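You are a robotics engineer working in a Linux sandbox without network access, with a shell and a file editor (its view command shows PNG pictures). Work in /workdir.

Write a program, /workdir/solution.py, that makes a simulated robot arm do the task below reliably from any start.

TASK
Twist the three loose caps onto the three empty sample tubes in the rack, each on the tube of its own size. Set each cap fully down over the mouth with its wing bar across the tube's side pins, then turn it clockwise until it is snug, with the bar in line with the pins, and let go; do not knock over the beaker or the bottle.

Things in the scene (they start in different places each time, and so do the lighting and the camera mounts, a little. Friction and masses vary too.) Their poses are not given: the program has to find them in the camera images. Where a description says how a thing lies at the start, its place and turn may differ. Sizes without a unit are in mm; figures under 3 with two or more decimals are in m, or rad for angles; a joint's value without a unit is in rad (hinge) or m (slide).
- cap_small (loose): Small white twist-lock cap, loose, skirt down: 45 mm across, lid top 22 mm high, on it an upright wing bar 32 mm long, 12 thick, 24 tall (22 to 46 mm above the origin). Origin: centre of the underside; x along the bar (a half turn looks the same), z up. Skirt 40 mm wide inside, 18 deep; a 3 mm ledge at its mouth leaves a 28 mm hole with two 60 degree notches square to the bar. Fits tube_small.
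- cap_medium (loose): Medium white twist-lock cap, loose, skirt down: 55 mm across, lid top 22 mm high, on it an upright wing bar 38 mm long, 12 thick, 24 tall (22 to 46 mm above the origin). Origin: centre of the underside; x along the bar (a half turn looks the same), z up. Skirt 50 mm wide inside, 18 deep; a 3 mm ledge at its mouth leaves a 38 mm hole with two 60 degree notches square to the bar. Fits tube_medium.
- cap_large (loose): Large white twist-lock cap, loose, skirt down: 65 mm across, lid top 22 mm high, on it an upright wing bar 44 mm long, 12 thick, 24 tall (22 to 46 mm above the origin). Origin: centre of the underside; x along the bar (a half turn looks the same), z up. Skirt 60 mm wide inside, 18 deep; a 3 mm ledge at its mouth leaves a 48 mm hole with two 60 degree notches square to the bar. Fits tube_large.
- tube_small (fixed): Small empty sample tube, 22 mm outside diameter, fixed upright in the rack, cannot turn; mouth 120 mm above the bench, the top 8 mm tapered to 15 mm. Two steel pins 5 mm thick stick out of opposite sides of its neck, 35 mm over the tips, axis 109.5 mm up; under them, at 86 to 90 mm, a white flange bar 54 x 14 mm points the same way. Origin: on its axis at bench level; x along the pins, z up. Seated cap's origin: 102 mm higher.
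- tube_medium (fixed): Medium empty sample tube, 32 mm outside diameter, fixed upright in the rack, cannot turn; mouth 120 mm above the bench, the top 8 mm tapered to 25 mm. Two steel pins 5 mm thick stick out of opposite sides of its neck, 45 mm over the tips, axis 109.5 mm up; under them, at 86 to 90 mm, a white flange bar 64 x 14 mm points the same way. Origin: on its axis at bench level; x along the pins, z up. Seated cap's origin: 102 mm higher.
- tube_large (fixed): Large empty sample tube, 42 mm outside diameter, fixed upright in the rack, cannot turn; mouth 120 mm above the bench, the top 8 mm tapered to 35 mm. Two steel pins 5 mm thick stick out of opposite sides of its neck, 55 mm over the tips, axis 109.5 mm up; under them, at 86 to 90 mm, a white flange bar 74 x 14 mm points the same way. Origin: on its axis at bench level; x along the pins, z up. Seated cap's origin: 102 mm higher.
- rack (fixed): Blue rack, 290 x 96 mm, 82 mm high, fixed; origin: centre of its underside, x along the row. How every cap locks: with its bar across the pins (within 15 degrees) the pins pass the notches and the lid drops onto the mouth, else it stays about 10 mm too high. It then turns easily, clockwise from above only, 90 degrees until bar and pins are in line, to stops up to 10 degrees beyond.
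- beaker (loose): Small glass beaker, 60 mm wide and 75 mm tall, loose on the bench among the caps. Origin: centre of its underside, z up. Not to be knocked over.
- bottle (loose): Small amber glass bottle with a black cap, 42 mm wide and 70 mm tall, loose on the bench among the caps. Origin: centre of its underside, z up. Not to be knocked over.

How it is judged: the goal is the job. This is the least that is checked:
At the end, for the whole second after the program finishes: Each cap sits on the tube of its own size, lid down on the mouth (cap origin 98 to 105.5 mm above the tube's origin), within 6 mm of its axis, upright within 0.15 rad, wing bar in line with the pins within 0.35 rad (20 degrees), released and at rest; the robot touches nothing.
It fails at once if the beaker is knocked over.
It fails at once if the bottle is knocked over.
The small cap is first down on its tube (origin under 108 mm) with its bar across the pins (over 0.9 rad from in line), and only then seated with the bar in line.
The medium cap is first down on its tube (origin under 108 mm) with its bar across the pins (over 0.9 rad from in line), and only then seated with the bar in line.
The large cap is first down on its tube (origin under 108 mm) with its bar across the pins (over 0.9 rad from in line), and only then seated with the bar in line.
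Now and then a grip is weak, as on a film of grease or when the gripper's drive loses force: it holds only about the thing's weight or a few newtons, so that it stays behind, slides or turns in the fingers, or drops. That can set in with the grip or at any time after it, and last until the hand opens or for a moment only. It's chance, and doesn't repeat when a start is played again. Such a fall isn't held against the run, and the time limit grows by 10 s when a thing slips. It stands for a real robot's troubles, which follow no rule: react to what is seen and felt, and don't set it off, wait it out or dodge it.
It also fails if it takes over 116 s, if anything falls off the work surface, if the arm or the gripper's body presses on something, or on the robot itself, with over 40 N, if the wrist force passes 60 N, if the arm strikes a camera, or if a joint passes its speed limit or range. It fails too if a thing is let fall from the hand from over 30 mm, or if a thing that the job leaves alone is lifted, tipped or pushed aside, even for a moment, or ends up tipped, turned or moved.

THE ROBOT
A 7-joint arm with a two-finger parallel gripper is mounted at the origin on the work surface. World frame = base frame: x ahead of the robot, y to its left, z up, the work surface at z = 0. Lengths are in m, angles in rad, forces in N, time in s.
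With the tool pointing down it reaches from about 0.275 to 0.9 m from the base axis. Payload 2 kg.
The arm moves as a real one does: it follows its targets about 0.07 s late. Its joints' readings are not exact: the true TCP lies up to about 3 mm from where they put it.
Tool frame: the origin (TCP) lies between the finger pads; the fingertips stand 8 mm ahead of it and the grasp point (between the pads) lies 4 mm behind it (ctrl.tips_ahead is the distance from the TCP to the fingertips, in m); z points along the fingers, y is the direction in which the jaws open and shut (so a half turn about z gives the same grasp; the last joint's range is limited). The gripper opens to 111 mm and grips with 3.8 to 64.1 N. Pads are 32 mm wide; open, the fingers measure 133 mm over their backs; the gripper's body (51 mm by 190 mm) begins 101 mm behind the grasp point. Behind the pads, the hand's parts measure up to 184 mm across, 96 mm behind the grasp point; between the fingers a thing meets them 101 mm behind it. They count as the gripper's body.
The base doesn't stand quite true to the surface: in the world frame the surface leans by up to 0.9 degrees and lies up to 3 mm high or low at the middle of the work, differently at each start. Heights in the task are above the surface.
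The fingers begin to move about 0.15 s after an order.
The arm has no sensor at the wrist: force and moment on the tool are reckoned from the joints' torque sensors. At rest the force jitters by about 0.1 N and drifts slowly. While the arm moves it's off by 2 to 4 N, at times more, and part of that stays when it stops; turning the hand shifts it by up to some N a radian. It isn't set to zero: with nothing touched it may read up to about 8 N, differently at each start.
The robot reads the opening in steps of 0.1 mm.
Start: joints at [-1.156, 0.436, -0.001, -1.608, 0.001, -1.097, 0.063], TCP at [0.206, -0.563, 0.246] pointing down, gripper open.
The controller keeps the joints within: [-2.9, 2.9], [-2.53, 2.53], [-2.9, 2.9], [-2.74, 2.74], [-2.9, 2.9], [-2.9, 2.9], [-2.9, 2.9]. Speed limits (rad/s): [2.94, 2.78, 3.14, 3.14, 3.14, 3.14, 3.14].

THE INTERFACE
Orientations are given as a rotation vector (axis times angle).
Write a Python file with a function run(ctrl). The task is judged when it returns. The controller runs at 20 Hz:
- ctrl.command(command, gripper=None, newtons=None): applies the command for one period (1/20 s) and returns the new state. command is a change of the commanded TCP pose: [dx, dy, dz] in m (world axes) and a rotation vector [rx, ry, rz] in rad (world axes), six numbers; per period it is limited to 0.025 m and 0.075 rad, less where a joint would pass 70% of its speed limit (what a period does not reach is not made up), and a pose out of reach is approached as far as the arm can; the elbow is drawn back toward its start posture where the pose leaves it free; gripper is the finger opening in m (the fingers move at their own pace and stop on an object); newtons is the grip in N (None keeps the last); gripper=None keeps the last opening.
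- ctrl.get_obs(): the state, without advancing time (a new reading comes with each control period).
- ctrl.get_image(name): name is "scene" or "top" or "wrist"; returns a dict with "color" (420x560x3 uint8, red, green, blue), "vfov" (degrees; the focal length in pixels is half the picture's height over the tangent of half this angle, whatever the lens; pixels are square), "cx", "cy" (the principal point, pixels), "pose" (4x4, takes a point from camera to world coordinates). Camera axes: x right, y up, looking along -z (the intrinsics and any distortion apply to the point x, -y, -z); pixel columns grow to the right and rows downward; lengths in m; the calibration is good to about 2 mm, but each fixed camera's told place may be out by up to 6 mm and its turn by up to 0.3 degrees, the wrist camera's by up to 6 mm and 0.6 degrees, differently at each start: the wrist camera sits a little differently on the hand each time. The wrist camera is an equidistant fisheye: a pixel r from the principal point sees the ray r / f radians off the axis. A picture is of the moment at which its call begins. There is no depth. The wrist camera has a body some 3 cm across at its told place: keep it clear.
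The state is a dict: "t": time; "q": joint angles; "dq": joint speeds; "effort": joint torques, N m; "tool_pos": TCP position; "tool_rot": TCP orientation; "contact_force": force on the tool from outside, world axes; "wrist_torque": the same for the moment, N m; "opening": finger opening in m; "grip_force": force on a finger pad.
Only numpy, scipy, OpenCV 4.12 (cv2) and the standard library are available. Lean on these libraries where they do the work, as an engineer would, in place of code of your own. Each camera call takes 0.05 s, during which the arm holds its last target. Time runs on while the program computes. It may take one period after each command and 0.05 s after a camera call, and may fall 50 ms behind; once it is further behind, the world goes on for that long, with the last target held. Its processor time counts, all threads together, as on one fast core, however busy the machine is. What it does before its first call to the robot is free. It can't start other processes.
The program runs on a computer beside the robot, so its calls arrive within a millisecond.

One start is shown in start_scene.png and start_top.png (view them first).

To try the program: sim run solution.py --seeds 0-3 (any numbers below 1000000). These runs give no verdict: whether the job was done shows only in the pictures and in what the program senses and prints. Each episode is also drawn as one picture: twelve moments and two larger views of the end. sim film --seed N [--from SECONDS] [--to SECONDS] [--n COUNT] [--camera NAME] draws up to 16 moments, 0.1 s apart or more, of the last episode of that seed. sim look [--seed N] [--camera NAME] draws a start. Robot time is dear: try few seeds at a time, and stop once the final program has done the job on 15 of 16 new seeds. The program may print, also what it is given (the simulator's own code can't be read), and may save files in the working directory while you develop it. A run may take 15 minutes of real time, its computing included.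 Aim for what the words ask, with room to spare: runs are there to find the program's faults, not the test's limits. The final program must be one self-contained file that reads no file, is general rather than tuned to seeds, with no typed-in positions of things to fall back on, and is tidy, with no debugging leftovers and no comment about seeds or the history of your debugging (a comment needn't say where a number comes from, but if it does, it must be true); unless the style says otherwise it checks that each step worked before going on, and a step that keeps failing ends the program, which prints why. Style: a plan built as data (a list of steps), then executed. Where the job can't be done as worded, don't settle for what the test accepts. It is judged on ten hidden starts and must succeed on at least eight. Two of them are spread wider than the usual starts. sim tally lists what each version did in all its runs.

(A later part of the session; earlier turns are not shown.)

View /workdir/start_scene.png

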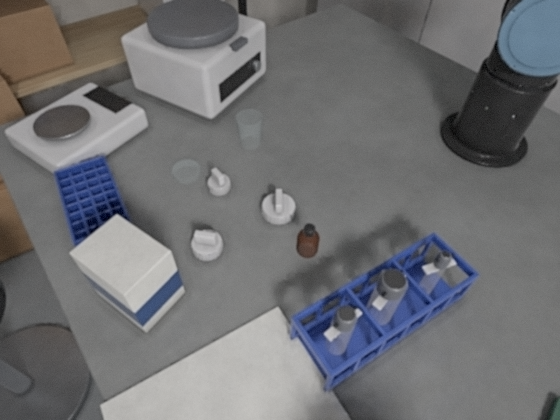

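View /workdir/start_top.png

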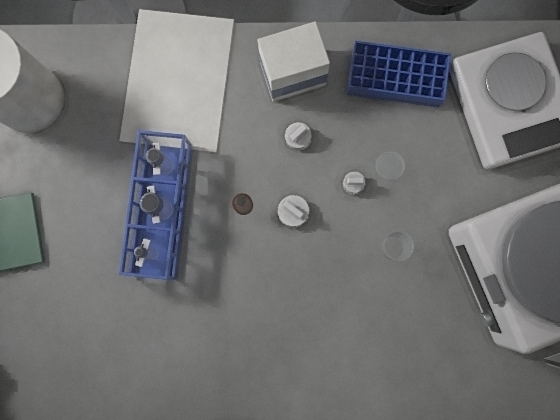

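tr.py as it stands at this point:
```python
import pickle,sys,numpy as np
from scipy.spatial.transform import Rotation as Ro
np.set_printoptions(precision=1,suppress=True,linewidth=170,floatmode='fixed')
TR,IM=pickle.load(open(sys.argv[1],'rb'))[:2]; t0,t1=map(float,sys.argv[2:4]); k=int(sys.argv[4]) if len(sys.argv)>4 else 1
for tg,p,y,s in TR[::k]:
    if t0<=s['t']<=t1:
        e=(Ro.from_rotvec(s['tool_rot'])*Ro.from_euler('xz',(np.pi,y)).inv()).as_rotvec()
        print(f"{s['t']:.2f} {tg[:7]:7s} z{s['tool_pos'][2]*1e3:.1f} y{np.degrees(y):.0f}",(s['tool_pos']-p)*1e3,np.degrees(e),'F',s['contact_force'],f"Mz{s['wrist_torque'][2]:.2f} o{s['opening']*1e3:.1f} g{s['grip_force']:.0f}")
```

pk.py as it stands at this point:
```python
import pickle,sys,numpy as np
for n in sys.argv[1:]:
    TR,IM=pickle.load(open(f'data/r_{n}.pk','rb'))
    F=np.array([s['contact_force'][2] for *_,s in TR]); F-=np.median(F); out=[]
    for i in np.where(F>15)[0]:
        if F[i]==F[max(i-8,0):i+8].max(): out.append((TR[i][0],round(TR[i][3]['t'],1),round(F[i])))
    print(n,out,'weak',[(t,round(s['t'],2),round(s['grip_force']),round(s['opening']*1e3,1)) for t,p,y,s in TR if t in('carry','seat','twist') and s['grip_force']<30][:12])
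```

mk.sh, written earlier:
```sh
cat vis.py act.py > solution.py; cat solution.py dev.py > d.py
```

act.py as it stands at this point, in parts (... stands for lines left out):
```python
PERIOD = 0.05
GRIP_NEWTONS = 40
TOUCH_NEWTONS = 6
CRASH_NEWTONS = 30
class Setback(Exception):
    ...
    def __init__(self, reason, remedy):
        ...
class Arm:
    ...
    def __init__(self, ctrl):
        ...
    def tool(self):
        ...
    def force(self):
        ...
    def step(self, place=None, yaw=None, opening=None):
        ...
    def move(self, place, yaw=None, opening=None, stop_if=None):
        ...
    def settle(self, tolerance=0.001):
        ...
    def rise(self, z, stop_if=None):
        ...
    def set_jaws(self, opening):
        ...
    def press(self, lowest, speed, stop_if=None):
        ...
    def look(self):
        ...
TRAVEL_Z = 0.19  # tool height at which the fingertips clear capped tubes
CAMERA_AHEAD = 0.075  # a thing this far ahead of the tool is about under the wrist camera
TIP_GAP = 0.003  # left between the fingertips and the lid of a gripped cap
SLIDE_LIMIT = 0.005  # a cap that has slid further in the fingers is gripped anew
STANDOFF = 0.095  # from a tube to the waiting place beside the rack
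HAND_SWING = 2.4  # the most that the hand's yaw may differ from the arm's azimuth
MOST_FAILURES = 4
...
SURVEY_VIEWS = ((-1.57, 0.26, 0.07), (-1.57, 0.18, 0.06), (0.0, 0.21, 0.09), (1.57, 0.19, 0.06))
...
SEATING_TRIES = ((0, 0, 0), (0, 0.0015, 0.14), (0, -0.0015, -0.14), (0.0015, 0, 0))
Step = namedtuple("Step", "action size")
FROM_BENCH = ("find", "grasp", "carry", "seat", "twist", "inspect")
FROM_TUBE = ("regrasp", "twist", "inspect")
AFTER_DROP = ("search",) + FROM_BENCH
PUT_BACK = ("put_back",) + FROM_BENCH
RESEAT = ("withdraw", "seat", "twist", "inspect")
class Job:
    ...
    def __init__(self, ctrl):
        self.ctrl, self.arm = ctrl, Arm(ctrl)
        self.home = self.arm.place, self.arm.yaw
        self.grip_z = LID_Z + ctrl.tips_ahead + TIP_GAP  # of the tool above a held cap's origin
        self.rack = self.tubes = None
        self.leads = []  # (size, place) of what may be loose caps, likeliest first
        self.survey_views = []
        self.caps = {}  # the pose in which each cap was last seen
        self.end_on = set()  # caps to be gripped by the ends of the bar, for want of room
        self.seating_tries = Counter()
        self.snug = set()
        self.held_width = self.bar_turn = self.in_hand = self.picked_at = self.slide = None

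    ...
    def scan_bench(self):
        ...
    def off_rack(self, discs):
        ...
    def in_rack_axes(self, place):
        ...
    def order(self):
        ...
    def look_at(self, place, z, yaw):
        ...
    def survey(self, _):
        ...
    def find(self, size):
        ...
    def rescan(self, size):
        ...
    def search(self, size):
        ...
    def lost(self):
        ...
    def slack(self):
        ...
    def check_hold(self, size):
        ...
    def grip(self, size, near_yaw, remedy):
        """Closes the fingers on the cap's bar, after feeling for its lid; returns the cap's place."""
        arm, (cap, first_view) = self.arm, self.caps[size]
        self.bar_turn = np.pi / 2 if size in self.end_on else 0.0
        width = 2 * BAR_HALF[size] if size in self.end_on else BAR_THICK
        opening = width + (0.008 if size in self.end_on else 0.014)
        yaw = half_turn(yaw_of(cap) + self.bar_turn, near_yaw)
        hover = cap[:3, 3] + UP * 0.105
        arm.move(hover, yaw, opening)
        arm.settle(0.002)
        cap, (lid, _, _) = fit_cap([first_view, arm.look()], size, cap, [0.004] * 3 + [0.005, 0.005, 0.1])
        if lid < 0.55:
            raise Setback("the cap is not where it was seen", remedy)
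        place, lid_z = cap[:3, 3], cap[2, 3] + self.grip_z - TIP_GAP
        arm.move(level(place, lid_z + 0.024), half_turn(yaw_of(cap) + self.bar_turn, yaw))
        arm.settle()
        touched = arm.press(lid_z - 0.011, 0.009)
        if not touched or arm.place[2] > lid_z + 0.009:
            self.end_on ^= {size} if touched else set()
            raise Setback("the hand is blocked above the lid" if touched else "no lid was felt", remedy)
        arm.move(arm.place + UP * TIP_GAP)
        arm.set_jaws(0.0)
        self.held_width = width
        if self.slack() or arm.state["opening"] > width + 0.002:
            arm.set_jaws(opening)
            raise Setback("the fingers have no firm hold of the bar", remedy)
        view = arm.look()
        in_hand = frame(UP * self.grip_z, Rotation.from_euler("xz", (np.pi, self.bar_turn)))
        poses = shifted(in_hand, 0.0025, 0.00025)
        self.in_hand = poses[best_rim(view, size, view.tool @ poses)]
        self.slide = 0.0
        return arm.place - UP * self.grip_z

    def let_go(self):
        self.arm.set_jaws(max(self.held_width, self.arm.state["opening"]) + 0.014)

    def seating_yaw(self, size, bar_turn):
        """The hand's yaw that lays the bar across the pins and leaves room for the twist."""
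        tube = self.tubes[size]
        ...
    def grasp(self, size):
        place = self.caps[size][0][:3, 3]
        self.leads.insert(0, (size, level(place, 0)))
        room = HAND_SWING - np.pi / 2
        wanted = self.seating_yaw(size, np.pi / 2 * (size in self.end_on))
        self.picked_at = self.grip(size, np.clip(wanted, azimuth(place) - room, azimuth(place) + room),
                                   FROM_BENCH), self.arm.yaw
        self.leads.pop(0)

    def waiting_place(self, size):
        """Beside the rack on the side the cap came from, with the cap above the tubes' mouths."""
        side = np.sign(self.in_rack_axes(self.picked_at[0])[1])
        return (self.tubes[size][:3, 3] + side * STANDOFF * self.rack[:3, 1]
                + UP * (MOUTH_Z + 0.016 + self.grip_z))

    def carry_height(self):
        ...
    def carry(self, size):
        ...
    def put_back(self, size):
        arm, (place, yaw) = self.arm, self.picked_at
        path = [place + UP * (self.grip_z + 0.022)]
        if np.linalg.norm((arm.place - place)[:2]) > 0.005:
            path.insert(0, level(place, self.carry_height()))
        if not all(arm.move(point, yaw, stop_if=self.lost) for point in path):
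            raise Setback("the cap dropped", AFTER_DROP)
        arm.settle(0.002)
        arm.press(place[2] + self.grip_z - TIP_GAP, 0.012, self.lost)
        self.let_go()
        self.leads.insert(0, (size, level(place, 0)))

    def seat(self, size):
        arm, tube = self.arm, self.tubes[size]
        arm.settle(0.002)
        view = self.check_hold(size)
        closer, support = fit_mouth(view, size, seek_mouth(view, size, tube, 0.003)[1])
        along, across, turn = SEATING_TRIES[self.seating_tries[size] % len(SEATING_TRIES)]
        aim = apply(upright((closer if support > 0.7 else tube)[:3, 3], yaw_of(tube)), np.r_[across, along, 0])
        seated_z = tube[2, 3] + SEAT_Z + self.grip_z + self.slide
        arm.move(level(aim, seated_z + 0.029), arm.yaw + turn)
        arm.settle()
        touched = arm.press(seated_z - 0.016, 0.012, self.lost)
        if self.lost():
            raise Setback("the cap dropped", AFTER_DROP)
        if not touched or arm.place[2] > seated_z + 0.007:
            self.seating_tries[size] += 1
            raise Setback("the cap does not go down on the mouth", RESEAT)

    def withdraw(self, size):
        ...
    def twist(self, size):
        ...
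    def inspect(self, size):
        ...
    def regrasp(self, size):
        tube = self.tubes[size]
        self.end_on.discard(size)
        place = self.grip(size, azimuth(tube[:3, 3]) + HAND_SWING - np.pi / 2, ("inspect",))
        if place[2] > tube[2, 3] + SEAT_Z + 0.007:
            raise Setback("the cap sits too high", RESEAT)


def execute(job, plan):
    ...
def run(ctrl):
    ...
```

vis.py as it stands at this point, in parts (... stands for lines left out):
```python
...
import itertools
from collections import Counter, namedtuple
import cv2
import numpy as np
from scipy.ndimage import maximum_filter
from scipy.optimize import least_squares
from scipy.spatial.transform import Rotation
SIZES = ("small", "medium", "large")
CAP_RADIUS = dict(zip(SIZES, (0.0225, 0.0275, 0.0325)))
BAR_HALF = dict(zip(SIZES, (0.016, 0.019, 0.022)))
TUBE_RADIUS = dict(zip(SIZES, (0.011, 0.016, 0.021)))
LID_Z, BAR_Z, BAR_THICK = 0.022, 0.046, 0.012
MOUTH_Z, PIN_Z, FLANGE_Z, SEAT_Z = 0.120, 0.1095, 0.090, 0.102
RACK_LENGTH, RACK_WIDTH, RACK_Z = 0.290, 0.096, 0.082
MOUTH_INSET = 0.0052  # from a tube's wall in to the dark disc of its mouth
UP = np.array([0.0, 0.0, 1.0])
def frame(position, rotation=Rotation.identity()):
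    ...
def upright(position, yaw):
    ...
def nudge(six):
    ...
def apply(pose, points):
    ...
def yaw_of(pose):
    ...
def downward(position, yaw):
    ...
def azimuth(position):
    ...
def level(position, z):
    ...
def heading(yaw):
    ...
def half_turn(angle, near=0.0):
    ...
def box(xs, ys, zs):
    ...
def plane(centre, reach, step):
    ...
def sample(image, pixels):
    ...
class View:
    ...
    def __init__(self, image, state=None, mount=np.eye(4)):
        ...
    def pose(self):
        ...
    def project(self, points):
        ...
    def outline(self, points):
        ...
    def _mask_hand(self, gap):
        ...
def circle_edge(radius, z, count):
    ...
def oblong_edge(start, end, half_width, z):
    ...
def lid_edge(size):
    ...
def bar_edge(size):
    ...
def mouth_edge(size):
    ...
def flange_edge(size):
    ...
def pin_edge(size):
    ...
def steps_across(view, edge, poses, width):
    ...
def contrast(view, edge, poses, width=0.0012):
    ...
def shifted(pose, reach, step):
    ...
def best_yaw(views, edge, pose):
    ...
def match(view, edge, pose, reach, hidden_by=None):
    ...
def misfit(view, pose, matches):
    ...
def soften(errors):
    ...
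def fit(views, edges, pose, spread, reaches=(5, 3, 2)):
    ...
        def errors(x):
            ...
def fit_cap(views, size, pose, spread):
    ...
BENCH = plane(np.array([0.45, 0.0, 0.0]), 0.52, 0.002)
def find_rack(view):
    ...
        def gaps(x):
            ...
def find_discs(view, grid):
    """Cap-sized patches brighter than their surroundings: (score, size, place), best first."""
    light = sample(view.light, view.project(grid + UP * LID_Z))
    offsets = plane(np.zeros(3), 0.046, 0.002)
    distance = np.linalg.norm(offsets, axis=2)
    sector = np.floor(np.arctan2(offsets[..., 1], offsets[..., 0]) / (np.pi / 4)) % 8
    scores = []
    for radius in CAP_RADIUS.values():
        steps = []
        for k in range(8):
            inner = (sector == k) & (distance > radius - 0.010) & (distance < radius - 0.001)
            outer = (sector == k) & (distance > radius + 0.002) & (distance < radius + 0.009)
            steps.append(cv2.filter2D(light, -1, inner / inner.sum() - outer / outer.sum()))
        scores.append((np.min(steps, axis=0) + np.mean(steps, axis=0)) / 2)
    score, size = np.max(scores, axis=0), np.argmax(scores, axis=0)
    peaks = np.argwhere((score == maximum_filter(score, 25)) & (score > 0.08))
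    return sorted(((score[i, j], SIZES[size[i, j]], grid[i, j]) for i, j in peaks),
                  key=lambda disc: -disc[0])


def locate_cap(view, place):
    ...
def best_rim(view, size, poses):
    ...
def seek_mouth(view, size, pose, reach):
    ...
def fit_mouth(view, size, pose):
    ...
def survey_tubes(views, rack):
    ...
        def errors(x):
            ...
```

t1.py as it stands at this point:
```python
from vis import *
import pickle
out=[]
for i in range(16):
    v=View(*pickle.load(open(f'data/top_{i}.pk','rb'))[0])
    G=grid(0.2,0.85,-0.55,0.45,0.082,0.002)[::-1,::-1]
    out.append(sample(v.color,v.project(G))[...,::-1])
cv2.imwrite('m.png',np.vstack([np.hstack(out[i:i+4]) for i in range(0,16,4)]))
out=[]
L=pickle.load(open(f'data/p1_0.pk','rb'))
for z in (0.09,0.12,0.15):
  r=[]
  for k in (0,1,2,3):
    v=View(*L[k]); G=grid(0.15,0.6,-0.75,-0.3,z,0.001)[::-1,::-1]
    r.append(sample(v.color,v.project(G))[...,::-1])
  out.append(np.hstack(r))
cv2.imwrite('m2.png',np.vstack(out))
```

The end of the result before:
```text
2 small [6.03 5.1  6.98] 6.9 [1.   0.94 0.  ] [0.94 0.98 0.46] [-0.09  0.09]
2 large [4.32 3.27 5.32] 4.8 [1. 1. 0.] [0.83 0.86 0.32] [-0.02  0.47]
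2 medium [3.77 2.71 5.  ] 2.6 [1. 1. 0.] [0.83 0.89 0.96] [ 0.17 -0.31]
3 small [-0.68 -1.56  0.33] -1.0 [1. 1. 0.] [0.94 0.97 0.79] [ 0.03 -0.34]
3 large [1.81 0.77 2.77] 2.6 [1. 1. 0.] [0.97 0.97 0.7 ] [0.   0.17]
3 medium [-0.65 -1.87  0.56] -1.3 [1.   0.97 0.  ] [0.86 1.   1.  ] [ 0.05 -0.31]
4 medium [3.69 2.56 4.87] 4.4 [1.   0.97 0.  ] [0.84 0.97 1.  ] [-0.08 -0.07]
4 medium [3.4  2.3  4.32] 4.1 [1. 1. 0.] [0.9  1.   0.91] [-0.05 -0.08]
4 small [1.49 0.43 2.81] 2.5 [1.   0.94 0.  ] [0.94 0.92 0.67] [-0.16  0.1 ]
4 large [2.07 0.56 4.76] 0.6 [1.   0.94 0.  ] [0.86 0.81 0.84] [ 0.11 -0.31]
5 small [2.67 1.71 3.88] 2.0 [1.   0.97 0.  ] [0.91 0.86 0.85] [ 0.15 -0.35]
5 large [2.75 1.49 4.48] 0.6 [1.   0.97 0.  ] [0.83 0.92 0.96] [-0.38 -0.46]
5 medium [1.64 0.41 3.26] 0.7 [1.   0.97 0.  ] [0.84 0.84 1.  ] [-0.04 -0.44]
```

```bash
cd /workdir; python3 - <<'E'
s=open('act.py').read()
def rep(a,b):
    global s
    assert s.count(a)==1,a
    s=s.replace(a,b)
rep('''        self.snug = set()
''','''        self.snug = set()
        self.height_errors = []  # felt less seen heights of lids
''')
rep('''    def let_go(self):''','''    def seated_z(self, size):
        """The tool's height when the held cap is down on its tube."""
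        return self.tubes[size][2, 3] + np.mean(self.height_errors) + SEAT_Z + self.grip_z + self.slide

    def let_go(self):''')
rep('''        place, lid_z = cap[:3, 3], cap[2, 3] + self.grip_z - TIP_GAP
        arm.move(level(place, lid_z + 0.024), half_turn(yaw_of(cap) + self.bar_turn, yaw))
''','''        seen_z = cap[2, 3] + self.grip_z - TIP_GAP
        lid_z = seen_z + np.mean(self.height_errors or [0.0])
        arm.move(level(cap[:3, 3], lid_z + (0.029 if self.height_errors else 0.033)),
                 half_turn(yaw_of(cap) + self.bar_turn, yaw))
''')
rep("lid_z + 0.009:","lid_z + 0.0105:")
rep('''        arm.move(arm.place + UP * TIP_GAP)
''','''        self.height_errors.append(arm.place[2] - seen_z)
        arm.move(arm.place + UP * TIP_GAP)
''')
rep('''        """Closes the fingers on the cap's bar, after feeling for its lid; returns the cap's place."""''','''        """Feels for the cap's lid with the fingertips, then closes the fingers on its bar."""''')
rep('''        return arm.place - UP * self.grip_z
''','')
rep('''        self.picked_at = self.grip(size, np.clip(wanted, azimuth(place) - room, azimuth(place) + room),
                                   FROM_BENCH), self.arm.yaw
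''','''        self.grip(size, np.clip(wanted, azimuth(place) - room, azimuth(place) + room), FROM_BENCH)
        self.picked_at = self.arm.place - UP * self.grip_z, self.arm.yaw
''')
rep('''        place = self.grip(size, azimuth''','''        self.grip(size, azimuth''')
rep("if place[2] > tube[2, 3] + SEAT_Z + 0.007:","if self.arm.place[2] > self.seated_z(size) + 0.006:")
rep("        seated_z = tube[2, 3] + SEAT_Z + self.grip_z + self.slide\n","        seated_z = self.seated_z(size)\n")
rep("seated_z + 0.007","seated_z + 0.006")
rep("seated_z - 0.016, 0.012","seated_z - 0.016, 0.011")
rep('''        return (self.tubes[size][:3, 3] + side * STANDOFF * self.rack[:3, 1]
                + UP * (MOUTH_Z + 0.016 + self.grip_z))''','''        place = self.tubes[size][:3, 3] + side * STANDOFF * self.rack[:3, 1]
        return level(place, self.seated_z(size) + 0.034)''')
rep('''        path = [place + UP * (self.grip_z + 0.022)]
        if np.linalg.norm((arm.place - place)[:2]) > 0.005:
            path.insert(0, level(place, self.carry_height()))
''','''        low = place[2] + self.grip_z + 0.021
        if np.linalg.norm((arm.place - place)[:2]) > 0.005:
            path = [level(place, self.carry_height()), level(place, low)]
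        else:
            path = [level(place, min(low, arm.place[2]))]
''')
rep('''        arm.press(place[2] + self.grip_z - TIP_GAP, 0.012, self.lost)
''','''        if arm.press(place[2] + self.grip_z - TIP_GAP / 2, 0.009, self.lost):
            arm.step(arm.place + UP * 0.001)
''')
open('act.py','w').write(s)
E
cat > inj_drop.py <<'E'

import time
_rng=np.random.default_rng(int.from_bytes(os.urandom(4),'little'))
DROP={'n':0,'at':None,'left':0,'done':set()}
_carry=Job.carry
def _c(s,size):
    if size not in DROP['done'] and len(DROP['done'])<2: DROP['done'].add(size); DROP['at']=int(_rng.integers(12,42)); DROP['n']=0
    _carry(s,size)
Job.carry=_c
_s2=Arm.step
def _s3(s,place=None,yaw=None,opening=None):
    if DROP['at'] is not None:
        DROP['n']+=1
        if DROP['n']==DROP['at']: opening=0.0135; print('inject',s.state['t'],s.place.round(3))
        if DROP['n']==DROP['at']+5: opening=0.0; DROP['at']=None
    _s2(s,place,yaw,opening)
Arm.step=_s3
E
sh mk.sh; cat d.py inj_drop.py > di.py; sim run di.py --seeds 6-9
```

```text
seed 6: stopped at 57.63 s: the arm or the gripper's body pressed on something with over 40 N (57.63 s, 0.97 s of it while the program computed)
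  peaks (forces smoothed over 0.04 s; joint_speed as a share of its limit): {'wrist_N': 43.46, 'joint_speed': 0.79}
  printed:
    inject 17.4583 [0.45  0.05  0.161]
    18.0 s, carry (large): the cap dropped
    inject 45.9583 [0.552 0.045 0.171]
    47.4 s, seat (small): the cap dropped
    47.9 s, search (small): the cap fell onto its tube
    49.6 s, inspect (small): the cap is not on its tube
    52.9 s, find (small): no upright cap of this size was found
    r_6 l: seat+1.6 sl0 xy2.5 tw-8 saw-7 z106 |
seed 7: ran (103.92 s, 0.72 s of it while the program computed)
  peaks (forces smoothed over 0.04 s; joint_speed as a share of its limit): {'wrist_N': 26.25, 'joint_speed': 0.48}
  printed:
    inject 17.6667 [ 0.422 -0.05   0.134]
    18.1 s, carry (large): the cap dropped
    inject 49.2667 [ 0.539 -0.049  0.156]
    50.1 s, carry (medium): the cap dropped
    78.9 s, carry (small): the grip went weak
    All three caps are on and snug.
    r_7 l: seat+4.4 sl0 xy2.7 tw-8 saw-8 z106 | m: seat+3.1 sl2 xy0.5 tw-7 saw-5 z105 | s: seat+2.0 sl2 xy1.4 tw-1 saw+3 z103 |
seed 8: ran (87.46 s, 0.66 s of it while the program computed)
  peaks (forces smoothed over 0.04 s; joint_speed as a share of its limit): {'wrist_N': 23.94, 'joint_speed': 0.47}
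  printed:
    16.9 s, carry (small): the grip is weak or the cap has slid
    inject 17.2083 [0.5   0.014 0.041]
    inject 46.6583 [ 0.514 -0.049  0.138]
    47.4 s, carry (medium): the cap dropped
    All three caps are on and snug.
    r_9 s: seat-0.9 sl2 xy0.3 tw-4 saw+1 z104 | m: seat-2.0 sl0 xy0.8 tw-6 saw-4 z100 | l: seat-0.1 sl1 xy0.6 tw-9 saw-6 z101 |
seed 9: ran (85.78 s, 0.68 s of it while the program computed)
  peaks (forces smoothed over 0.04 s; joint_speed as a share of its limit): {'wrist_N': 21.03, 'joint_speed': 0.47}
  printed:
    inject 16.9833 [ 0.668 -0.112  0.136]
    17.8 s, carry (large): the cap dropped
    inject 45.5333 [ 0.54  -0.232  0.129]
    46.0 s, carry (small): the grip is weak or the cap has slid
    46.3 s, put_back (small): the cap dropped
    All three caps are on and snug.
    r_8 l: seat-4.4 sl0 xy1.0 tw-6 saw-5 z96 | s: seat-2.2 sl0 xy0.3 tw-4 saw+1 z101 | m: seat-0.6 sl0 xy0.5 tw-6 saw-4 z98 |
seed 6 drawn, picture: /workdir/pics/film_29_6.png
seed 7 drawn, picture: /workdir/pics/film_29_7.png
seed 8 drawn, picture: /workdir/pics/film_29_8.png
seed 9 drawn, picture: /workdir/pics/film_29_9.png
4 run
```

View /workdir/pics/film_29_6.png

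```bash
cd /workdir; python3 tr.py data/r_6.pk 45.8 58 3; python3 -c "
import pickle,numpy as np
TR,IM=pickle.load(open('data/r_6.pk','rb'))
for t,p,y,s in TR[-110::8]: print(t,s['t'],p.round(3),round(y,2),s['q'].round(2))"
```

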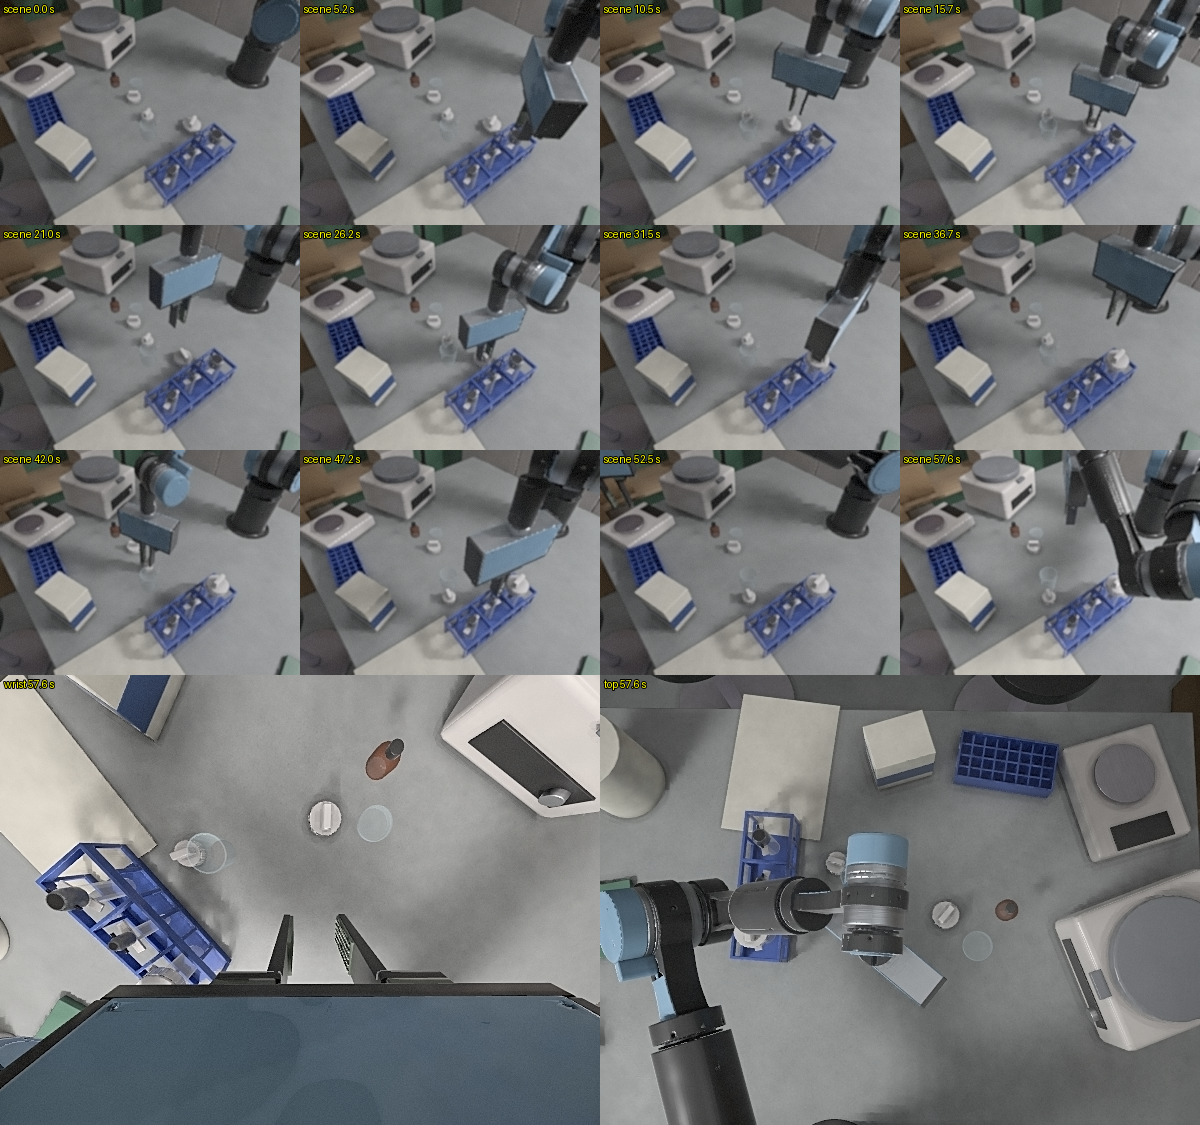

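```text
45.91 carry   z168.0 y77 [-1.7 -4.4 -2.9] [ 0.1  0.2 -2.1] F [-7.2 -1.2 -0.1] Mz-1.33 o11.8 g40
46.06 seat    z170.1 y78 [-0.6  1.0 -1.2] [0.0 0.1 0.1] F [-6.9 -1.7 -0.1] Mz-1.22 o11.8 g40
46.26 seat    z171.3 y78 [-0.7 -9.2  0.4] [-0.0  0.0 -0.2] F [-7.4 -3.3  0.2] Mz-1.22 o13.4 g0
46.41 seat    z171.3 y78 [ -0.3 -15.6   1.6] [-0.0 -0.1 -0.3] F [-7.1 -2.9  0.1] Mz-1.27 o13.5 g0
46.56 seat    z169.6 y78 [ -0.7 -11.9   1.1] [ 0.1 -0.0  0.1] F [-7.2 -2.6  0.4] Mz-1.29 o0.9 g0
46.71 seat    z168.3 y78 [-0.7 -7.7  0.8] [ 0.1 -0.0  0.1] F [-7.8 -1.8 -0.0] Mz-1.37 o0.5 g0
46.86 seat    z167.1 y78 [-0.4  3.2 -0.3] [0.1 0.0 0.4] F [-7.6 -1.8  0.1] Mz-1.41 o0.5 g0
47.01 seat    z167.4 y78 [-0.1 -1.7  0.1] [-0.0  0.0 -0.1] F [-7.2 -3.2 -0.4] Mz-1.32 o0.5 g0
47.16 seat    z168.2 y78 [ 0.5 -2.3  0.8] [ 0.0 -0.1 -0.2] F [-7.3 -3.0 -0.7] Mz-1.34 o0.5 g0
47.31 seat    z167.9 y78 [ 0.3 -1.1  0.6] [ 0.0 -0.0 -0.1] F [-7.0 -3.3 -0.6] Mz-1.33 o0.5 g0
47.46 search  z167.6 y78 [ 0.2 -0.6  0.3] [ 0.0 -0.0 -0.0] F [-6.8 -3.1 -0.4] Mz-1.30 o0.5 g0
47.61 search  z167.6 y78 [ 0.1 -0.5  0.3] [ 0.0 -0.0 -0.0] F [-6.9 -3.1 -0.3] Mz-1.32 o6.7 g0
47.76 search  z167.6 y78 [ 0.1 -0.4  0.3] [ 0.0 -0.0 -0.0] F [-6.8 -3.3 -0.3] Mz-1.33 o28.5 g0
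47.91 search  z167.6 y78 [ 0.1 -0.4  0.3] [ 0.0 -0.0 -0.0] F [-6.8 -3.3 -0.3] Mz-1.33 o29.9 g0
48.06 inspect z167.6 y78 [ 0.1 -0.4  0.3] [ 0.0 -0.0  0.0] F [-6.9 -3.3 -0.1] Mz-1.32 o30.0 g0
48.21 inspect z167.6 y78 [ 0.1 -0.4  0.3] [ 0.0 -0.0  0.0] F [-6.8 -3.2 -0.3] Mz-1.32 o42.9 g0
48.36 inspect z167.6 y78 [ 0.1 -0.4  0.3] [ 0.0 -0.0 -0.0] F [-6.8 -3.2 -0.1] Mz-1.33 o43.8 g0
48.51 inspect z169.4 y78 [-0.8 -0.6 -6.9] [-0.0  0.2  0.0] F [-7.4 -2.2 -1.3] Mz-1.28 o43.9 g0
48.66 inspect z183.5 y78 [-0.1 -0.5 -5.9] [0.0 0.1 0.0] F [-7.4 -2.1 -0.3] Mz-1.27 o43.9 g0
48.81 inspect z193.0 y78 [2.2 3.3 2.5] [ 0.1 -0.3  0.1] F [-8.0 -2.1  0.3] Mz-1.36 o43.9 g0
48.96 inspect z191.6 y78 [ 1.9 14.1 -2.2] [0.1 0.1 0.4] F [-6.1 -0.6 -1.1] Mz-1.02 o43.9 g0
49.11 inspect z195.7 y78 [ 1.6 10.3 -1.7] [-0.0  0.1  0.0] F [-7.7 -1.3  0.2] Mz-1.17 o43.9 g0
49.26 inspect z199.9 y78 [ 0.7  3.4 -0.1] [-0.0  0.0 -0.2] F [-7.1 -3.0  0.1] Mz-1.16 o43.9 g0
49.41 inspect z201.1 y78 [-0.1 -3.2  1.1] [ 0.0 -0.1 -0.3] F [-6.7 -2.1 -0.6] Mz-1.14 o43.9 g0
49.56 inspect z200.3 y78 [-0.5  0.3  0.3] [0.1 0.0 0.1] F [-6.7 -2.3 -0.3] Mz-1.23 o43.9 g0
49.76 find    z200.2 y78 [-0.9  2.3  0.2] [0.1 0.0 0.2] F [-7.2 -2.3 -0.6] Mz-1.24 o43.9 g0
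49.91 find    z200.6 y77 [-3.3 10.9  0.9] [ 0.1 -0.1  0.6] F [-7.6 -0.4 -0.6] Mz-1.18 o43.9 g0
50.06 find    z200.4 y76 [-6.8 19.1  1.3] [ 0.1 -0.1  0.9] F [-7.7  0.6  0.2] Mz-1.09 o43.9 g0
50.21 find    z199.8 y74 [-9.3 24.4  1.6] [ 0.1 -0.1  1.0] F [-7.6 -1.2  0.2] Mz-1.25 o43.9 g0
50.36 find    z198.7 y72 [-9.8 23.7  1.4] [ 0.0 -0.1  0.8] F [-6.5 -1.1 -0.6] Mz-1.08 o43.9 g0
50.51 find    z197.3 y70 [-10.5  21.5   1.0] [-0.0 -0.1  0.6] F [-7.2 -0.6 -0.0] Mz-1.17 o43.9 g0
50.66 find    z196.3 y68 [-10.9  21.3   1.0] [ 0.0 -0.1  0.5] F [-7.7 -1.3  1.3] Mz-1.30 o43.9 g0
50.81 find    z195.4 y66 [-11.1  21.3   1.1] [ 0.0 -0.1  0.6] F [-7.7  0.1  0.1] Mz-1.22 o43.9 g0
50.96 find    z194.7 y64 [-11.4  21.2   1.3] [-0.0 -0.1  0.6] F [-8.6 -1.2  0.5] Mz-1.45 o43.9 g0
51.11 find    z194.3 y61 [-11.7  21.1   1.9] [-0.0 -0.1  0.6] F [-7.9 -0.2  0.3] Mz-1.31 o43.9 g0
51.26 find    z194.9 y59 [-11.9  19.8   3.5] [-0.1 -0.1  0.6] F [-8.3 -0.3  0.1] Mz-1.45 o43.9 g0
51.41 find    z194.1 y58 [-12.3  15.8   3.4] [-0.3 -0.1  0.5] F [-7.2 -1.9  1.5] Mz-1.30 o43.9 g0
51.56 find    z177.3 y57 [-16.5  27.7 -12.9] [-0.8  1.0  1.5] F [-8.2 -2.6 -1.8] Mz-1.44 o43.9 g0
51.71 find    z177.9 y56 [-13.4  44.3 -12.1] [0.3 0.6 2.8] F [-7.7  0.4 -0.7] Mz-1.45 o43.9 g0
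51.86 find    z183.3 y56 [-9.6 44.1 -6.7] [ 1.0 -0.4  2.5] F [-7.0  1.0 -0.1] Mz-1.40 o43.9 g0
52.01 find    z185.1 y56 [-16.1  36.8  -4.9] [-0.1  0.5  2.3] F [-8.2 -0.6  0.1] Mz-1.31 o43.9 g0
52.16 find    z186.7 y56 [-14.0  39.0  -3.3] [-0.1  0.3  2.4] F [-7.0 -0.8  0.0] Mz-1.27 o43.9 g0
52.31 find    z186.2 y56 [-12.5  41.3  -3.8] [-0.1  0.3  2.6] F [-6.9 -0.9 -0.0] Mz-1.23 o43.9 g0
53.01 rescan  z181.0 y56 [-12.5  19.7  -9.4] [-0.2 -0.4  1.2] F [-8.1  0.1 -0.3] Mz-1.27 o43.9 g0
53.16 rescan  z187.5 y56 [-15.0  19.4 -19.6] [-0.5 -0.1  1.2] F [-7.7 -0.5 -2.6] Mz-1.33 o43.9 g0
53.31 rescan  z211.2 y56 [-16.8  23.4 -17.8] [-0.6 -0.5  1.3] F [-7.2 -0.8  0.7] Mz-1.33 o43.9 g0
53.46 rescan  z233.7 y56 [-20.2  25.2 -12.0] [-0.9 -0.8  1.3] F [-7.3 -0.4  2.1] Mz-1.25 o43.9 g0
53.61 rescan  z238.4 y56 [-20.5  26.1  -7.8] [-0.5 -1.1  1.6] F [-6.9  0.3  3.4] Mz-1.26 o43.9 g0
53.76 rescan  z234.5 y54 [-21.0  18.7 -11.7] [-0.7 -0.6  2.1] F [-7.4 -2.6  1.4] Mz-1.31 o43.9 g0
53.91 rescan  z238.9 y48 [-8.9 23.1 -7.3] [-1.0 -0.8  4.0] F [-5.5  0.0  1.3] Mz-1.18 o43.9 g0
54.06 rescan  z239.7 y38 [ 1.1 27.3 -6.5] [-1.1 -0.7  5.8] F [-6.4  1.1  1.2] Mz-1.27 o43.9 g0
54.21 rescan  z237.9 y26 [ 4.4 28.4 -8.3] [-1.1 -0.5  6.5] F [-7.8  1.6  0.2] Mz-1.42 o43.9 g0
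54.36 rescan  z236.6 y14 [ 4.5 28.2 -9.5] [-1.0 -0.3  6.5] F [-7.4  1.6 -0.6] Mz-1.39 o43.9 g0
54.51 rescan  z236.2 y1 [ 4.0 27.3 -9.9] [-1.0 -0.1  6.5] F [-6.0  3.2 -0.2] Mz-1.23 o43.9 g0
54.66 rescan  z236.0 y-11 [  4.6  27.6 -10.1] [-1.0  0.2  6.6] F [-5.5  3.4  0.3] Mz-1.11 o43.9 g0
54.81 rescan  z235.9 y-23 [  4.5  27.3 -10.3] [-0.9  0.4  6.6] F [-5.5  2.7  0.5] Mz-0.95 o43.9 g0
54.96 rescan  z235.8 y-36 [  4.3  26.9 -10.4] [-0.7  0.6  6.6] F [-3.3  5.1  1.0] Mz-1.08 o43.9 g0
55.11 rescan  z235.7 y-48 [  4.1  26.6 -10.5] [-0.6  0.7  6.5] F [-3.0  5.3  1.1] Mz-1.02 o43.9 g0
55.26 rescan  z235.6 y-59 [ -0.4  26.0 -10.5] [-0.4  0.8  5.7] F [-2.1  4.8  0.4] Mz-0.85 o43.9 g0
55.41 rescan  z235.7 y-66 [ -9.9  25.0 -10.5] [-0.3  0.8  3.9] F [-2.8  4.3  0.2] Mz-0.74 o43.9 g0
55.56 rescan  z235.8 y-69 [-18.7  24.6 -10.3] [-0.2  0.9  2.1] F [-2.0  3.3  0.2] Mz-0.54 o43.9 g0
55.71 rescan  z235.7 y-70 [-21.6  25.2 -10.4] [-0.2  1.0  1.3] F [-1.3  3.7  0.2] Mz-0.59 o43.9 g0
56.17 find    z235.6 y-70 [-21.5  24.2 -10.4] [-0.2  1.0  1.2] F [-2.0  3.3  0.5] Mz-0.50 o43.9 g0
56.33 find    z235.1 y-69 [-26.9  17.3  -9.7] [-0.3  1.0  0.7] F [-2.7  2.6  1.3] Mz-0.55 o43.9 g0
56.48 find    z232.7 y-67 [-31.9   9.9  -9.2] [-0.2  1.0  0.0] F [-3.4  4.0  1.1] Mz-0.73 o43.9 g0
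56.62 find    z228.8 y-64 [-35.0   3.7  -8.8] [-0.3  1.0 -0.4] F [-3.3  3.5  0.8] Mz-0.62 o43.9 g0
56.77 find    z223.7 y-60 [-35.4   2.0  -8.9] [-0.4  1.0 -0.6] F [-1.8  4.2  0.6] Mz-0.74 o43.9 g0
56.92 find    z218.4 y-56 [-34.4   2.6  -9.0] [-0.4  0.9 -0.5] F [-1.2  4.9  0.5] Mz-0.84 o43.9 g0
57.08 find    z213.4 y-52 [-34.2   2.8  -8.9] [-0.5  0.9 -0.4] F [-3.5  4.3 -0.6] Mz-0.80 o43.9 g0
57.23 find    z208.4 y-48 [-34.1   2.9  -8.8] [-0.6  0.8 -0.4] F [-3.0  4.8 -0.5] Mz-0.88 o43.9 g0
57.38 find    z203.4 y-45 [-34.5   3.4  -8.7] [-0.6  0.8 -0.4] F [-3.9  4.3 -0.1] Mz-0.87 o43.9 g0
57.52 find    z198.1 y-41 [-34.8   3.8  -8.9] [-0.6  0.7 -0.4] F [-4.2  3.9  0.9] Mz-0.83 o43.9 g0
find 51.2583 [ 0.76  -0.454  0.191] 1.03 [-0.52  0.98  0.1  -0.72 -0.09 -1.44 -1.49]
find 51.6583 [ 0.795 -0.54   0.19 ] 0.98 [-0.59  1.22  0.62 -0.2  -0.59 -1.77 -1.5 ]
find 52.0583 [ 0.796 -0.542  0.19 ] 0.98 [-0.67  1.19  0.94 -0.28 -0.88 -1.79 -1.46]
rescan 53.0083 [ 0.796 -0.542  0.19 ] 0.98 [-0.78  1.27  1.76 -0.29 -1.66 -1.9  -1.47]
rescan 53.4083 [ 0.796 -0.542  0.243] 0.98 [-0.78  1.23  1.77 -0.29 -1.67 -1.94 -1.47]
rescan 53.8083 [ 0.779 -0.543  0.246] 0.91 [-0.67  1.19  1.54 -0.06 -1.52 -1.93 -1.57]
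rescan 54.2083 [ 0.654 -0.547  0.246] 0.45 [-0.43  1.26  1.22  0.57 -1.45 -2.   -1.6 ]
rescan 54.6083 [ 0.501 -0.553  0.246] -0.12 [-0.4   1.35  1.04  1.01 -1.48 -2.12 -1.44]
rescan 55.0083 [ 0.348 -0.558  0.246] -0.69 [-0.49  1.41  0.95  1.28 -1.57 -2.2  -1.25]
rescan 55.4083 [ 0.224 -0.562  0.246] -1.15 [-0.66  1.44  0.9   1.44 -1.65 -2.23 -1.09]
find 56.125 [ 0.206 -0.562  0.246] -1.22 [-0.7   1.45  0.89  1.47 -1.66 -2.25 -1.05]
find 56.525 [ 0.239 -0.504  0.241] -1.15 [-0.63  1.47  0.85  1.55 -1.7  -2.27 -1.12]
find 56.925 [ 0.318 -0.362  0.227] -0.98 [-0.33  1.53  0.79  1.76 -1.83 -2.31 -1.23]
find 57.325 [ 0.399 -0.215  0.214] -0.8 [ 0.04  1.57  0.75  1.86 -1.88 -2.33 -1.15]
```

```bash
cd /workdir; cat > t7.py <<'E'
src=open('vis.py').read().replace("scores.append((np.min(steps, axis=0) + np.mean(steps, axis=0)) / 2)","scores.append((np.min(steps, axis=0) + np.mean(steps, axis=0)) / 2); MN.append(np.min(steps,axis=0))").replace("return sorted(((score[i, j], SIZES[size[i, j]], grid[i, j])","return sorted(((score[i, j], SIZES[size[i, j]], grid[i, j], MN[size[i,j]-3][i,j])")
MN=[];exec(src)
import pickle
for i in range(16):
    v=View(pickle.load(open(f'data/top_{i}.pk','rb'))[0][1]); r=find_rack(v)
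    d=[x for x in find_discs(v,BENCH) if np.hypot(*x[2][:2])<0.87 and np.any(np.abs(apply(np.linalg.inv(r),x[2])[:2])>(0.145,0.048))]
    print(i,' '.join(f"{z[0]} {s:.2f}/{m:.2f}" + (f"({p[0]:.2f},{p[1]:.2f})" if k>2 else '')+' |' for k,(s,z,p,m) in enumerate(d[:7])))
E
python3 t7.py; python3 pk.py 7 8 9; python3 tr.py data/r_7.pk 78 83 4
```

```text
0 l 0.34/0.32 | m 0.31/0.29 | s 0.28/0.27 | l 0.17/0.02(0.43,-0.52) | m 0.12/0.00(0.69,0.06) | s 0.12/0.03(0.69,-0.52) | s 0.11/-0.00(0.70,0.22) |
1 l 0.38/0.35 | m 0.34/0.30 | s 0.30/0.28 | s 0.17/0.06(0.67,0.05) | m 0.14/0.03(0.70,0.22) | l 0.13/0.02(0.40,-0.52) | s 0.11/0.03(0.67,-0.52) |
2 l 0.41/0.35 | m 0.39/0.35 | s 0.30/0.23 | s 0.17/0.10(0.70,0.23) | s 0.15/0.11(0.40,0.15) | s 0.14/0.01(0.65,0.23) | l 0.14/0.02(0.41,-0.52) |
3 m 0.42/0.38 | l 0.40/0.37 | s 0.33/0.31 | l 0.15/0.01(0.42,-0.52) | s 0.14/0.02(0.67,-0.52) | s 0.11/-0.05(0.49,-0.46) | l 0.10/0.09(0.48,-0.24) |
4 l 0.34/0.31 | m 0.32/0.29 | s 0.26/0.25 | l 0.13/0.01(0.42,-0.52) | m 0.13/0.05(0.48,-0.47) | s 0.12/-0.00(0.70,0.22) | s 0.12/0.02(0.68,0.06) |
5 l 0.36/0.32 | m 0.35/0.31 | s 0.30/0.28 | l 0.14/0.02(0.42,-0.52) | s 0.14/0.07(0.69,0.23) | s 0.12/0.03(0.68,-0.52) | l 0.10/0.00(0.85,-0.17) |
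6 m 0.35/0.31 | l 0.34/0.27 | s 0.22/0.15 | l 0.15/-0.00(0.70,0.07) | l 0.14/0.02(0.42,-0.52) | s 0.14/0.09(0.56,0.05) | s 0.13/0.09(0.42,0.07) |
7 m 0.38/0.36 | l 0.32/0.28 | s 0.32/0.30 | l 0.17/0.02(0.42,-0.52) | s 0.12/-0.01(0.73,0.22) | s 0.12/0.03(0.68,-0.52) | l 0.12/0.11(0.57,-0.34) |
8 l 0.33/0.29 | s 0.32/0.29 | m 0.30/0.27 | m 0.14/0.01(0.40,-0.52) | s 0.13/0.04(0.67,-0.52) | m 0.10/0.01(0.48,-0.47) | l 0.10/0.01(0.71,0.21) |
9 l 0.32/0.28 | m 0.28/0.24 | s 0.23/0.19 | s 0.15/0.00(0.67,0.06) | l 0.15/0.03(0.41,-0.52) | l 0.12/0.08(0.45,0.08) | s 0.11/0.03(0.67,-0.52) |
10 l 0.37/0.30 | m 0.30/0.27 | s 0.29/0.23 | s 0.15/0.12(0.57,0.10) | s 0.11/0.06(0.71,0.23) | s 0.11/0.00(0.65,0.23) | m 0.10/-0.00(0.40,-0.52) |
11 l 0.44/0.34 | m 0.25/0.19 | s 0.23/0.17 | l 0.13/0.02(0.40,-0.52) | s 0.11/-0.00(0.68,0.09) | l 0.11/-0.00(0.85,-0.16) | s 0.11/-0.04(0.63,0.24) |
12 l 0.39/0.33 | m 0.32/0.29 | s 0.28/0.24 | s 0.13/0.09(0.41,0.08) | l 0.12/0.02(0.40,-0.52) | s 0.12/0.01(0.63,0.23) | s 0.11/0.00(0.74,0.22) |
13 m 0.35/0.30 | l 0.33/0.27 | s 0.30/0.22 | l 0.16/0.12(0.81,-0.29) | s 0.11/0.08(0.40,0.18) | l 0.10/0.00(0.40,-0.52) | s 0.10/-0.01(0.68,0.06) |
14 l 0.31/0.27 | m 0.29/0.24 | s 0.26/0.21 | s 0.13/0.02(0.64,-0.52) | l 0.11/0.00(0.39,-0.52) | m 0.10/0.03(0.48,-0.46) | l 0.10/0.00(0.70,0.22) |
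15 l 0.38/0.34 | m 0.36/0.34 | s 0.28/0.22 | m 0.16/0.02(0.42,-0.52) | s 0.13/0.09(0.38,0.12) | s 0.13/-0.01(0.68,0.06) | s 0.11/-0.02(0.63,0.20) |
7 [('grasp', 16.3, 30), ('grasp', 28.4, 26), ('seat', 34.5, 22), ('twist', 36.5, 18), ('inspect', 37.1, 16), ('grasp', 58.1, 22), ('seat', 63.8, 17), ('grasp', 75.7, 19), ('put_back', 83.6, 16), ('grasp', 91.1, 17), ('seat', 98.5, 16)] weak [('carry', 17.87, 0, 12.9), ('carry', 17.92, 0, 13.3), ('carry', 17.97, 0, 13.4), ('carry', 18.02, 0, 13.4), ('carry', 18.07, 0, 13.5), ('carry', 18.12, 0, 7.3), ('carry', 49.47, 0, 12.9), ('carry', 49.52, 0, 13.3), ('carry', 49.57, 0, 13.4), ('carry', 49.62, 0, 13.4), ('carry', 49.67, 0, 13.5), ('carry', 49.72, 0, 7.3)]
8 [('grasp', 44.4, 17), ('grasp', 54.8, 17), ('seat', 62.0, 16), ('grasp', 73.1, 24), ('seat', 80.1, 19)] weak [('carry', 17.18, 0, 12.9), ('carry', 17.23, 0, 13.3), ('carry', 17.28, 0, 13.4), ('carry', 17.33, 0, 13.4), ('carry', 17.38, 0, 13.5), ('carry', 17.43, 0, 7.3), ('carry', 17.48, 0, 2.6), ('carry', 17.53, 0, 0.9), ('carry', 17.58, 0, 0.5), ('carry', 17.63, 0, 0.5), ('carry', 17.68, 0, 0.5), ('carry', 17.73, 0, 0.5)]
9 [('grasp', 16.0, 25), ('put_back', 17.7, 26), ('grasp', 25.6, 27), ('seat', 33.4, 15), ('grasp', 45.1, 21), ('grasp', 56.3, 17), ('grasp', 74.6, 19), ('seat', 81.8, 22)] weak [('carry', 16.61, 17, 12.0), ('carry', 16.66, 3, 12.0), ('carry', 16.71, 2, 12.0), ('carry', 16.76, 2, 12.0), ('carry', 16.81, 2, 12.0), ('carry', 16.86, 2, 12.0), ('carry', 16.91, 2, 12.0), ('carry', 46.86, 0, 12.9), ('carry', 46.91, 0, 13.3), ('carry', 46.96, 0, 13.4), ('carry', 47.01, 0, 13.4), ('carry', 47.06, 0, 13.5)]
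78.17 carry   z160.9 y70 [ -9.5 -19.0  -1.3] [-0.0 -0.1 -4.8] F [-4.2 -3.7  0.7] Mz0.32 o11.8 g40
78.37 carry   z167.1 y83 [-5.8 -9.6 -0.7] [ 0.1 -0.1 -2.9] F [-3.3 -3.8  0.4] Mz0.42 o11.8 g40
78.57 carry   z167.7 y85 [-0.3  4.8 -0.7] [0.1 0.0 0.5] F [-3.5 -4.4 -0.6] Mz0.42 o11.8 g40
78.77 carry   z168.9 y85 [-0.8 -2.3  0.4] [-0.1  0.0 -0.1] F [-3.9 -5.2 -0.6] Mz0.39 o11.8 g40
79.02 put_bac z168.6 y84 [-0.1  0.7  0.2] [-0.0  0.0  0.2] F [-3.9 -4.9 -1.1] Mz0.43 o11.8 g40
79.22 put_bac z166.2 y78 [ 6.1 13.7  0.4] [ 0.1 -0.0  2.9] F [-3.4 -3.0 -0.1] Mz0.41 o11.8 g40
79.42 put_bac z161.1 y64 [ 9.0 22.6  1.3] [0.0 0.0 5.1] F [-3.1 -3.0  0.0] Mz0.29 o11.8 g40
79.62 put_bac z155.3 y48 [ 8.6 20.5  2.2] [-0.0  0.0  5.0] F [-2.9 -3.2 -0.2] Mz0.20 o11.8 g40
79.82 put_bac z150.0 y32 [ 9.0 20.4  3.5] [-0.1 -0.1  5.0] F [-2.0 -1.7 -0.2] Mz0.10 o11.8 g40
80.02 put_bac z142.7 y16 [ 7.9 20.9  2.8] [-0.0  0.0  5.0] F [-2.9 -1.0  0.2] Mz0.15 o11.8 g40
80.22 put_bac z136.1 y1 [ 5.9 15.7  2.3] [-0.1  0.0  3.9] F [-2.0 -2.7  1.0] Mz-0.02 o11.8 g40
80.42 put_bac z131.1 y-5 [-1.0  0.9 -0.2] [-0.1  0.1  0.7] F [-1.8 -2.5  0.0] Mz-0.03 o11.8 g40
80.62 put_bac z130.6 y-5 [0.1 0.2 3.3] [ 0.0 -0.0 -0.0] F [-1.6 -3.3  0.3] Mz-0.11 o11.8 g40
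80.82 put_bac z107.5 y-5 [ 2.8  0.4 15.8] [-0.2 -0.4  0.2] F [-2.3 -1.5  0.1] Mz0.01 o11.8 g40
81.02 put_bac z66.6 y-5 [ 0.9  1.0 10.5] [-0.0 -0.0  0.2] F [-0.7 -1.7 -0.4] Mz-0.05 o11.8 g40
81.22 put_bac z49.7 y-5 [-0.8  1.8 -2.4] [0.2 0.2 0.0] F [-0.7 -1.9 -0.4] Mz-0.08 o11.8 g40
81.42 put_bac z53.8 y-5 [ 1.1 -0.3  1.6] [-0.1 -0.2  0.0] F [-0.8 -1.4 -0.2] Mz-0.04 o11.8 g40
81.62 put_bac z52.5 y-5 [ 0.7 -0.3  2.1] [-0.1 -0.1  0.0] F [-0.7 -1.2 -0.3] Mz-0.03 o11.8 g40
81.82 put_bac z49.7 y-5 [ 0.1 -0.2  1.1] [-0.0 -0.1 -0.0] F [-0.7 -1.2  0.4] Mz-0.04 o11.8 g40
82.02 put_bac z47.4 y-5 [-0.0 -0.1  0.6] [-0.0 -0.0 -0.0] F [-0.8 -1.4  0.8] Mz-0.04 o11.8 g40
82.22 put_bac z45.6 y-5 [-0.0 -0.1  0.6] [-0.0 -0.0 -0.0] F [-0.9 -1.9  0.7] Mz-0.07 o11.8 g40
82.42 put_bac z43.8 y-5 [-0.1 -0.1  0.6] [-0.0 -0.0 -0.0] F [-0.7 -1.6  0.3] Mz-0.05 o11.8 g40
82.62 put_bac z42.0 y-5 [-0.1 -0.1  0.6] [-0.0 -0.0 -0.0] F [-0.8 -2.0 -0.1] Mz-0.07 o11.8 g40
82.82 put_bac z40.2 y-5 [-0.1 -0.1  0.6] [-0.0 -0.0 -0.0] F [-1.0 -2.3  0.0] Mz-0.09 o11.8 g40
```

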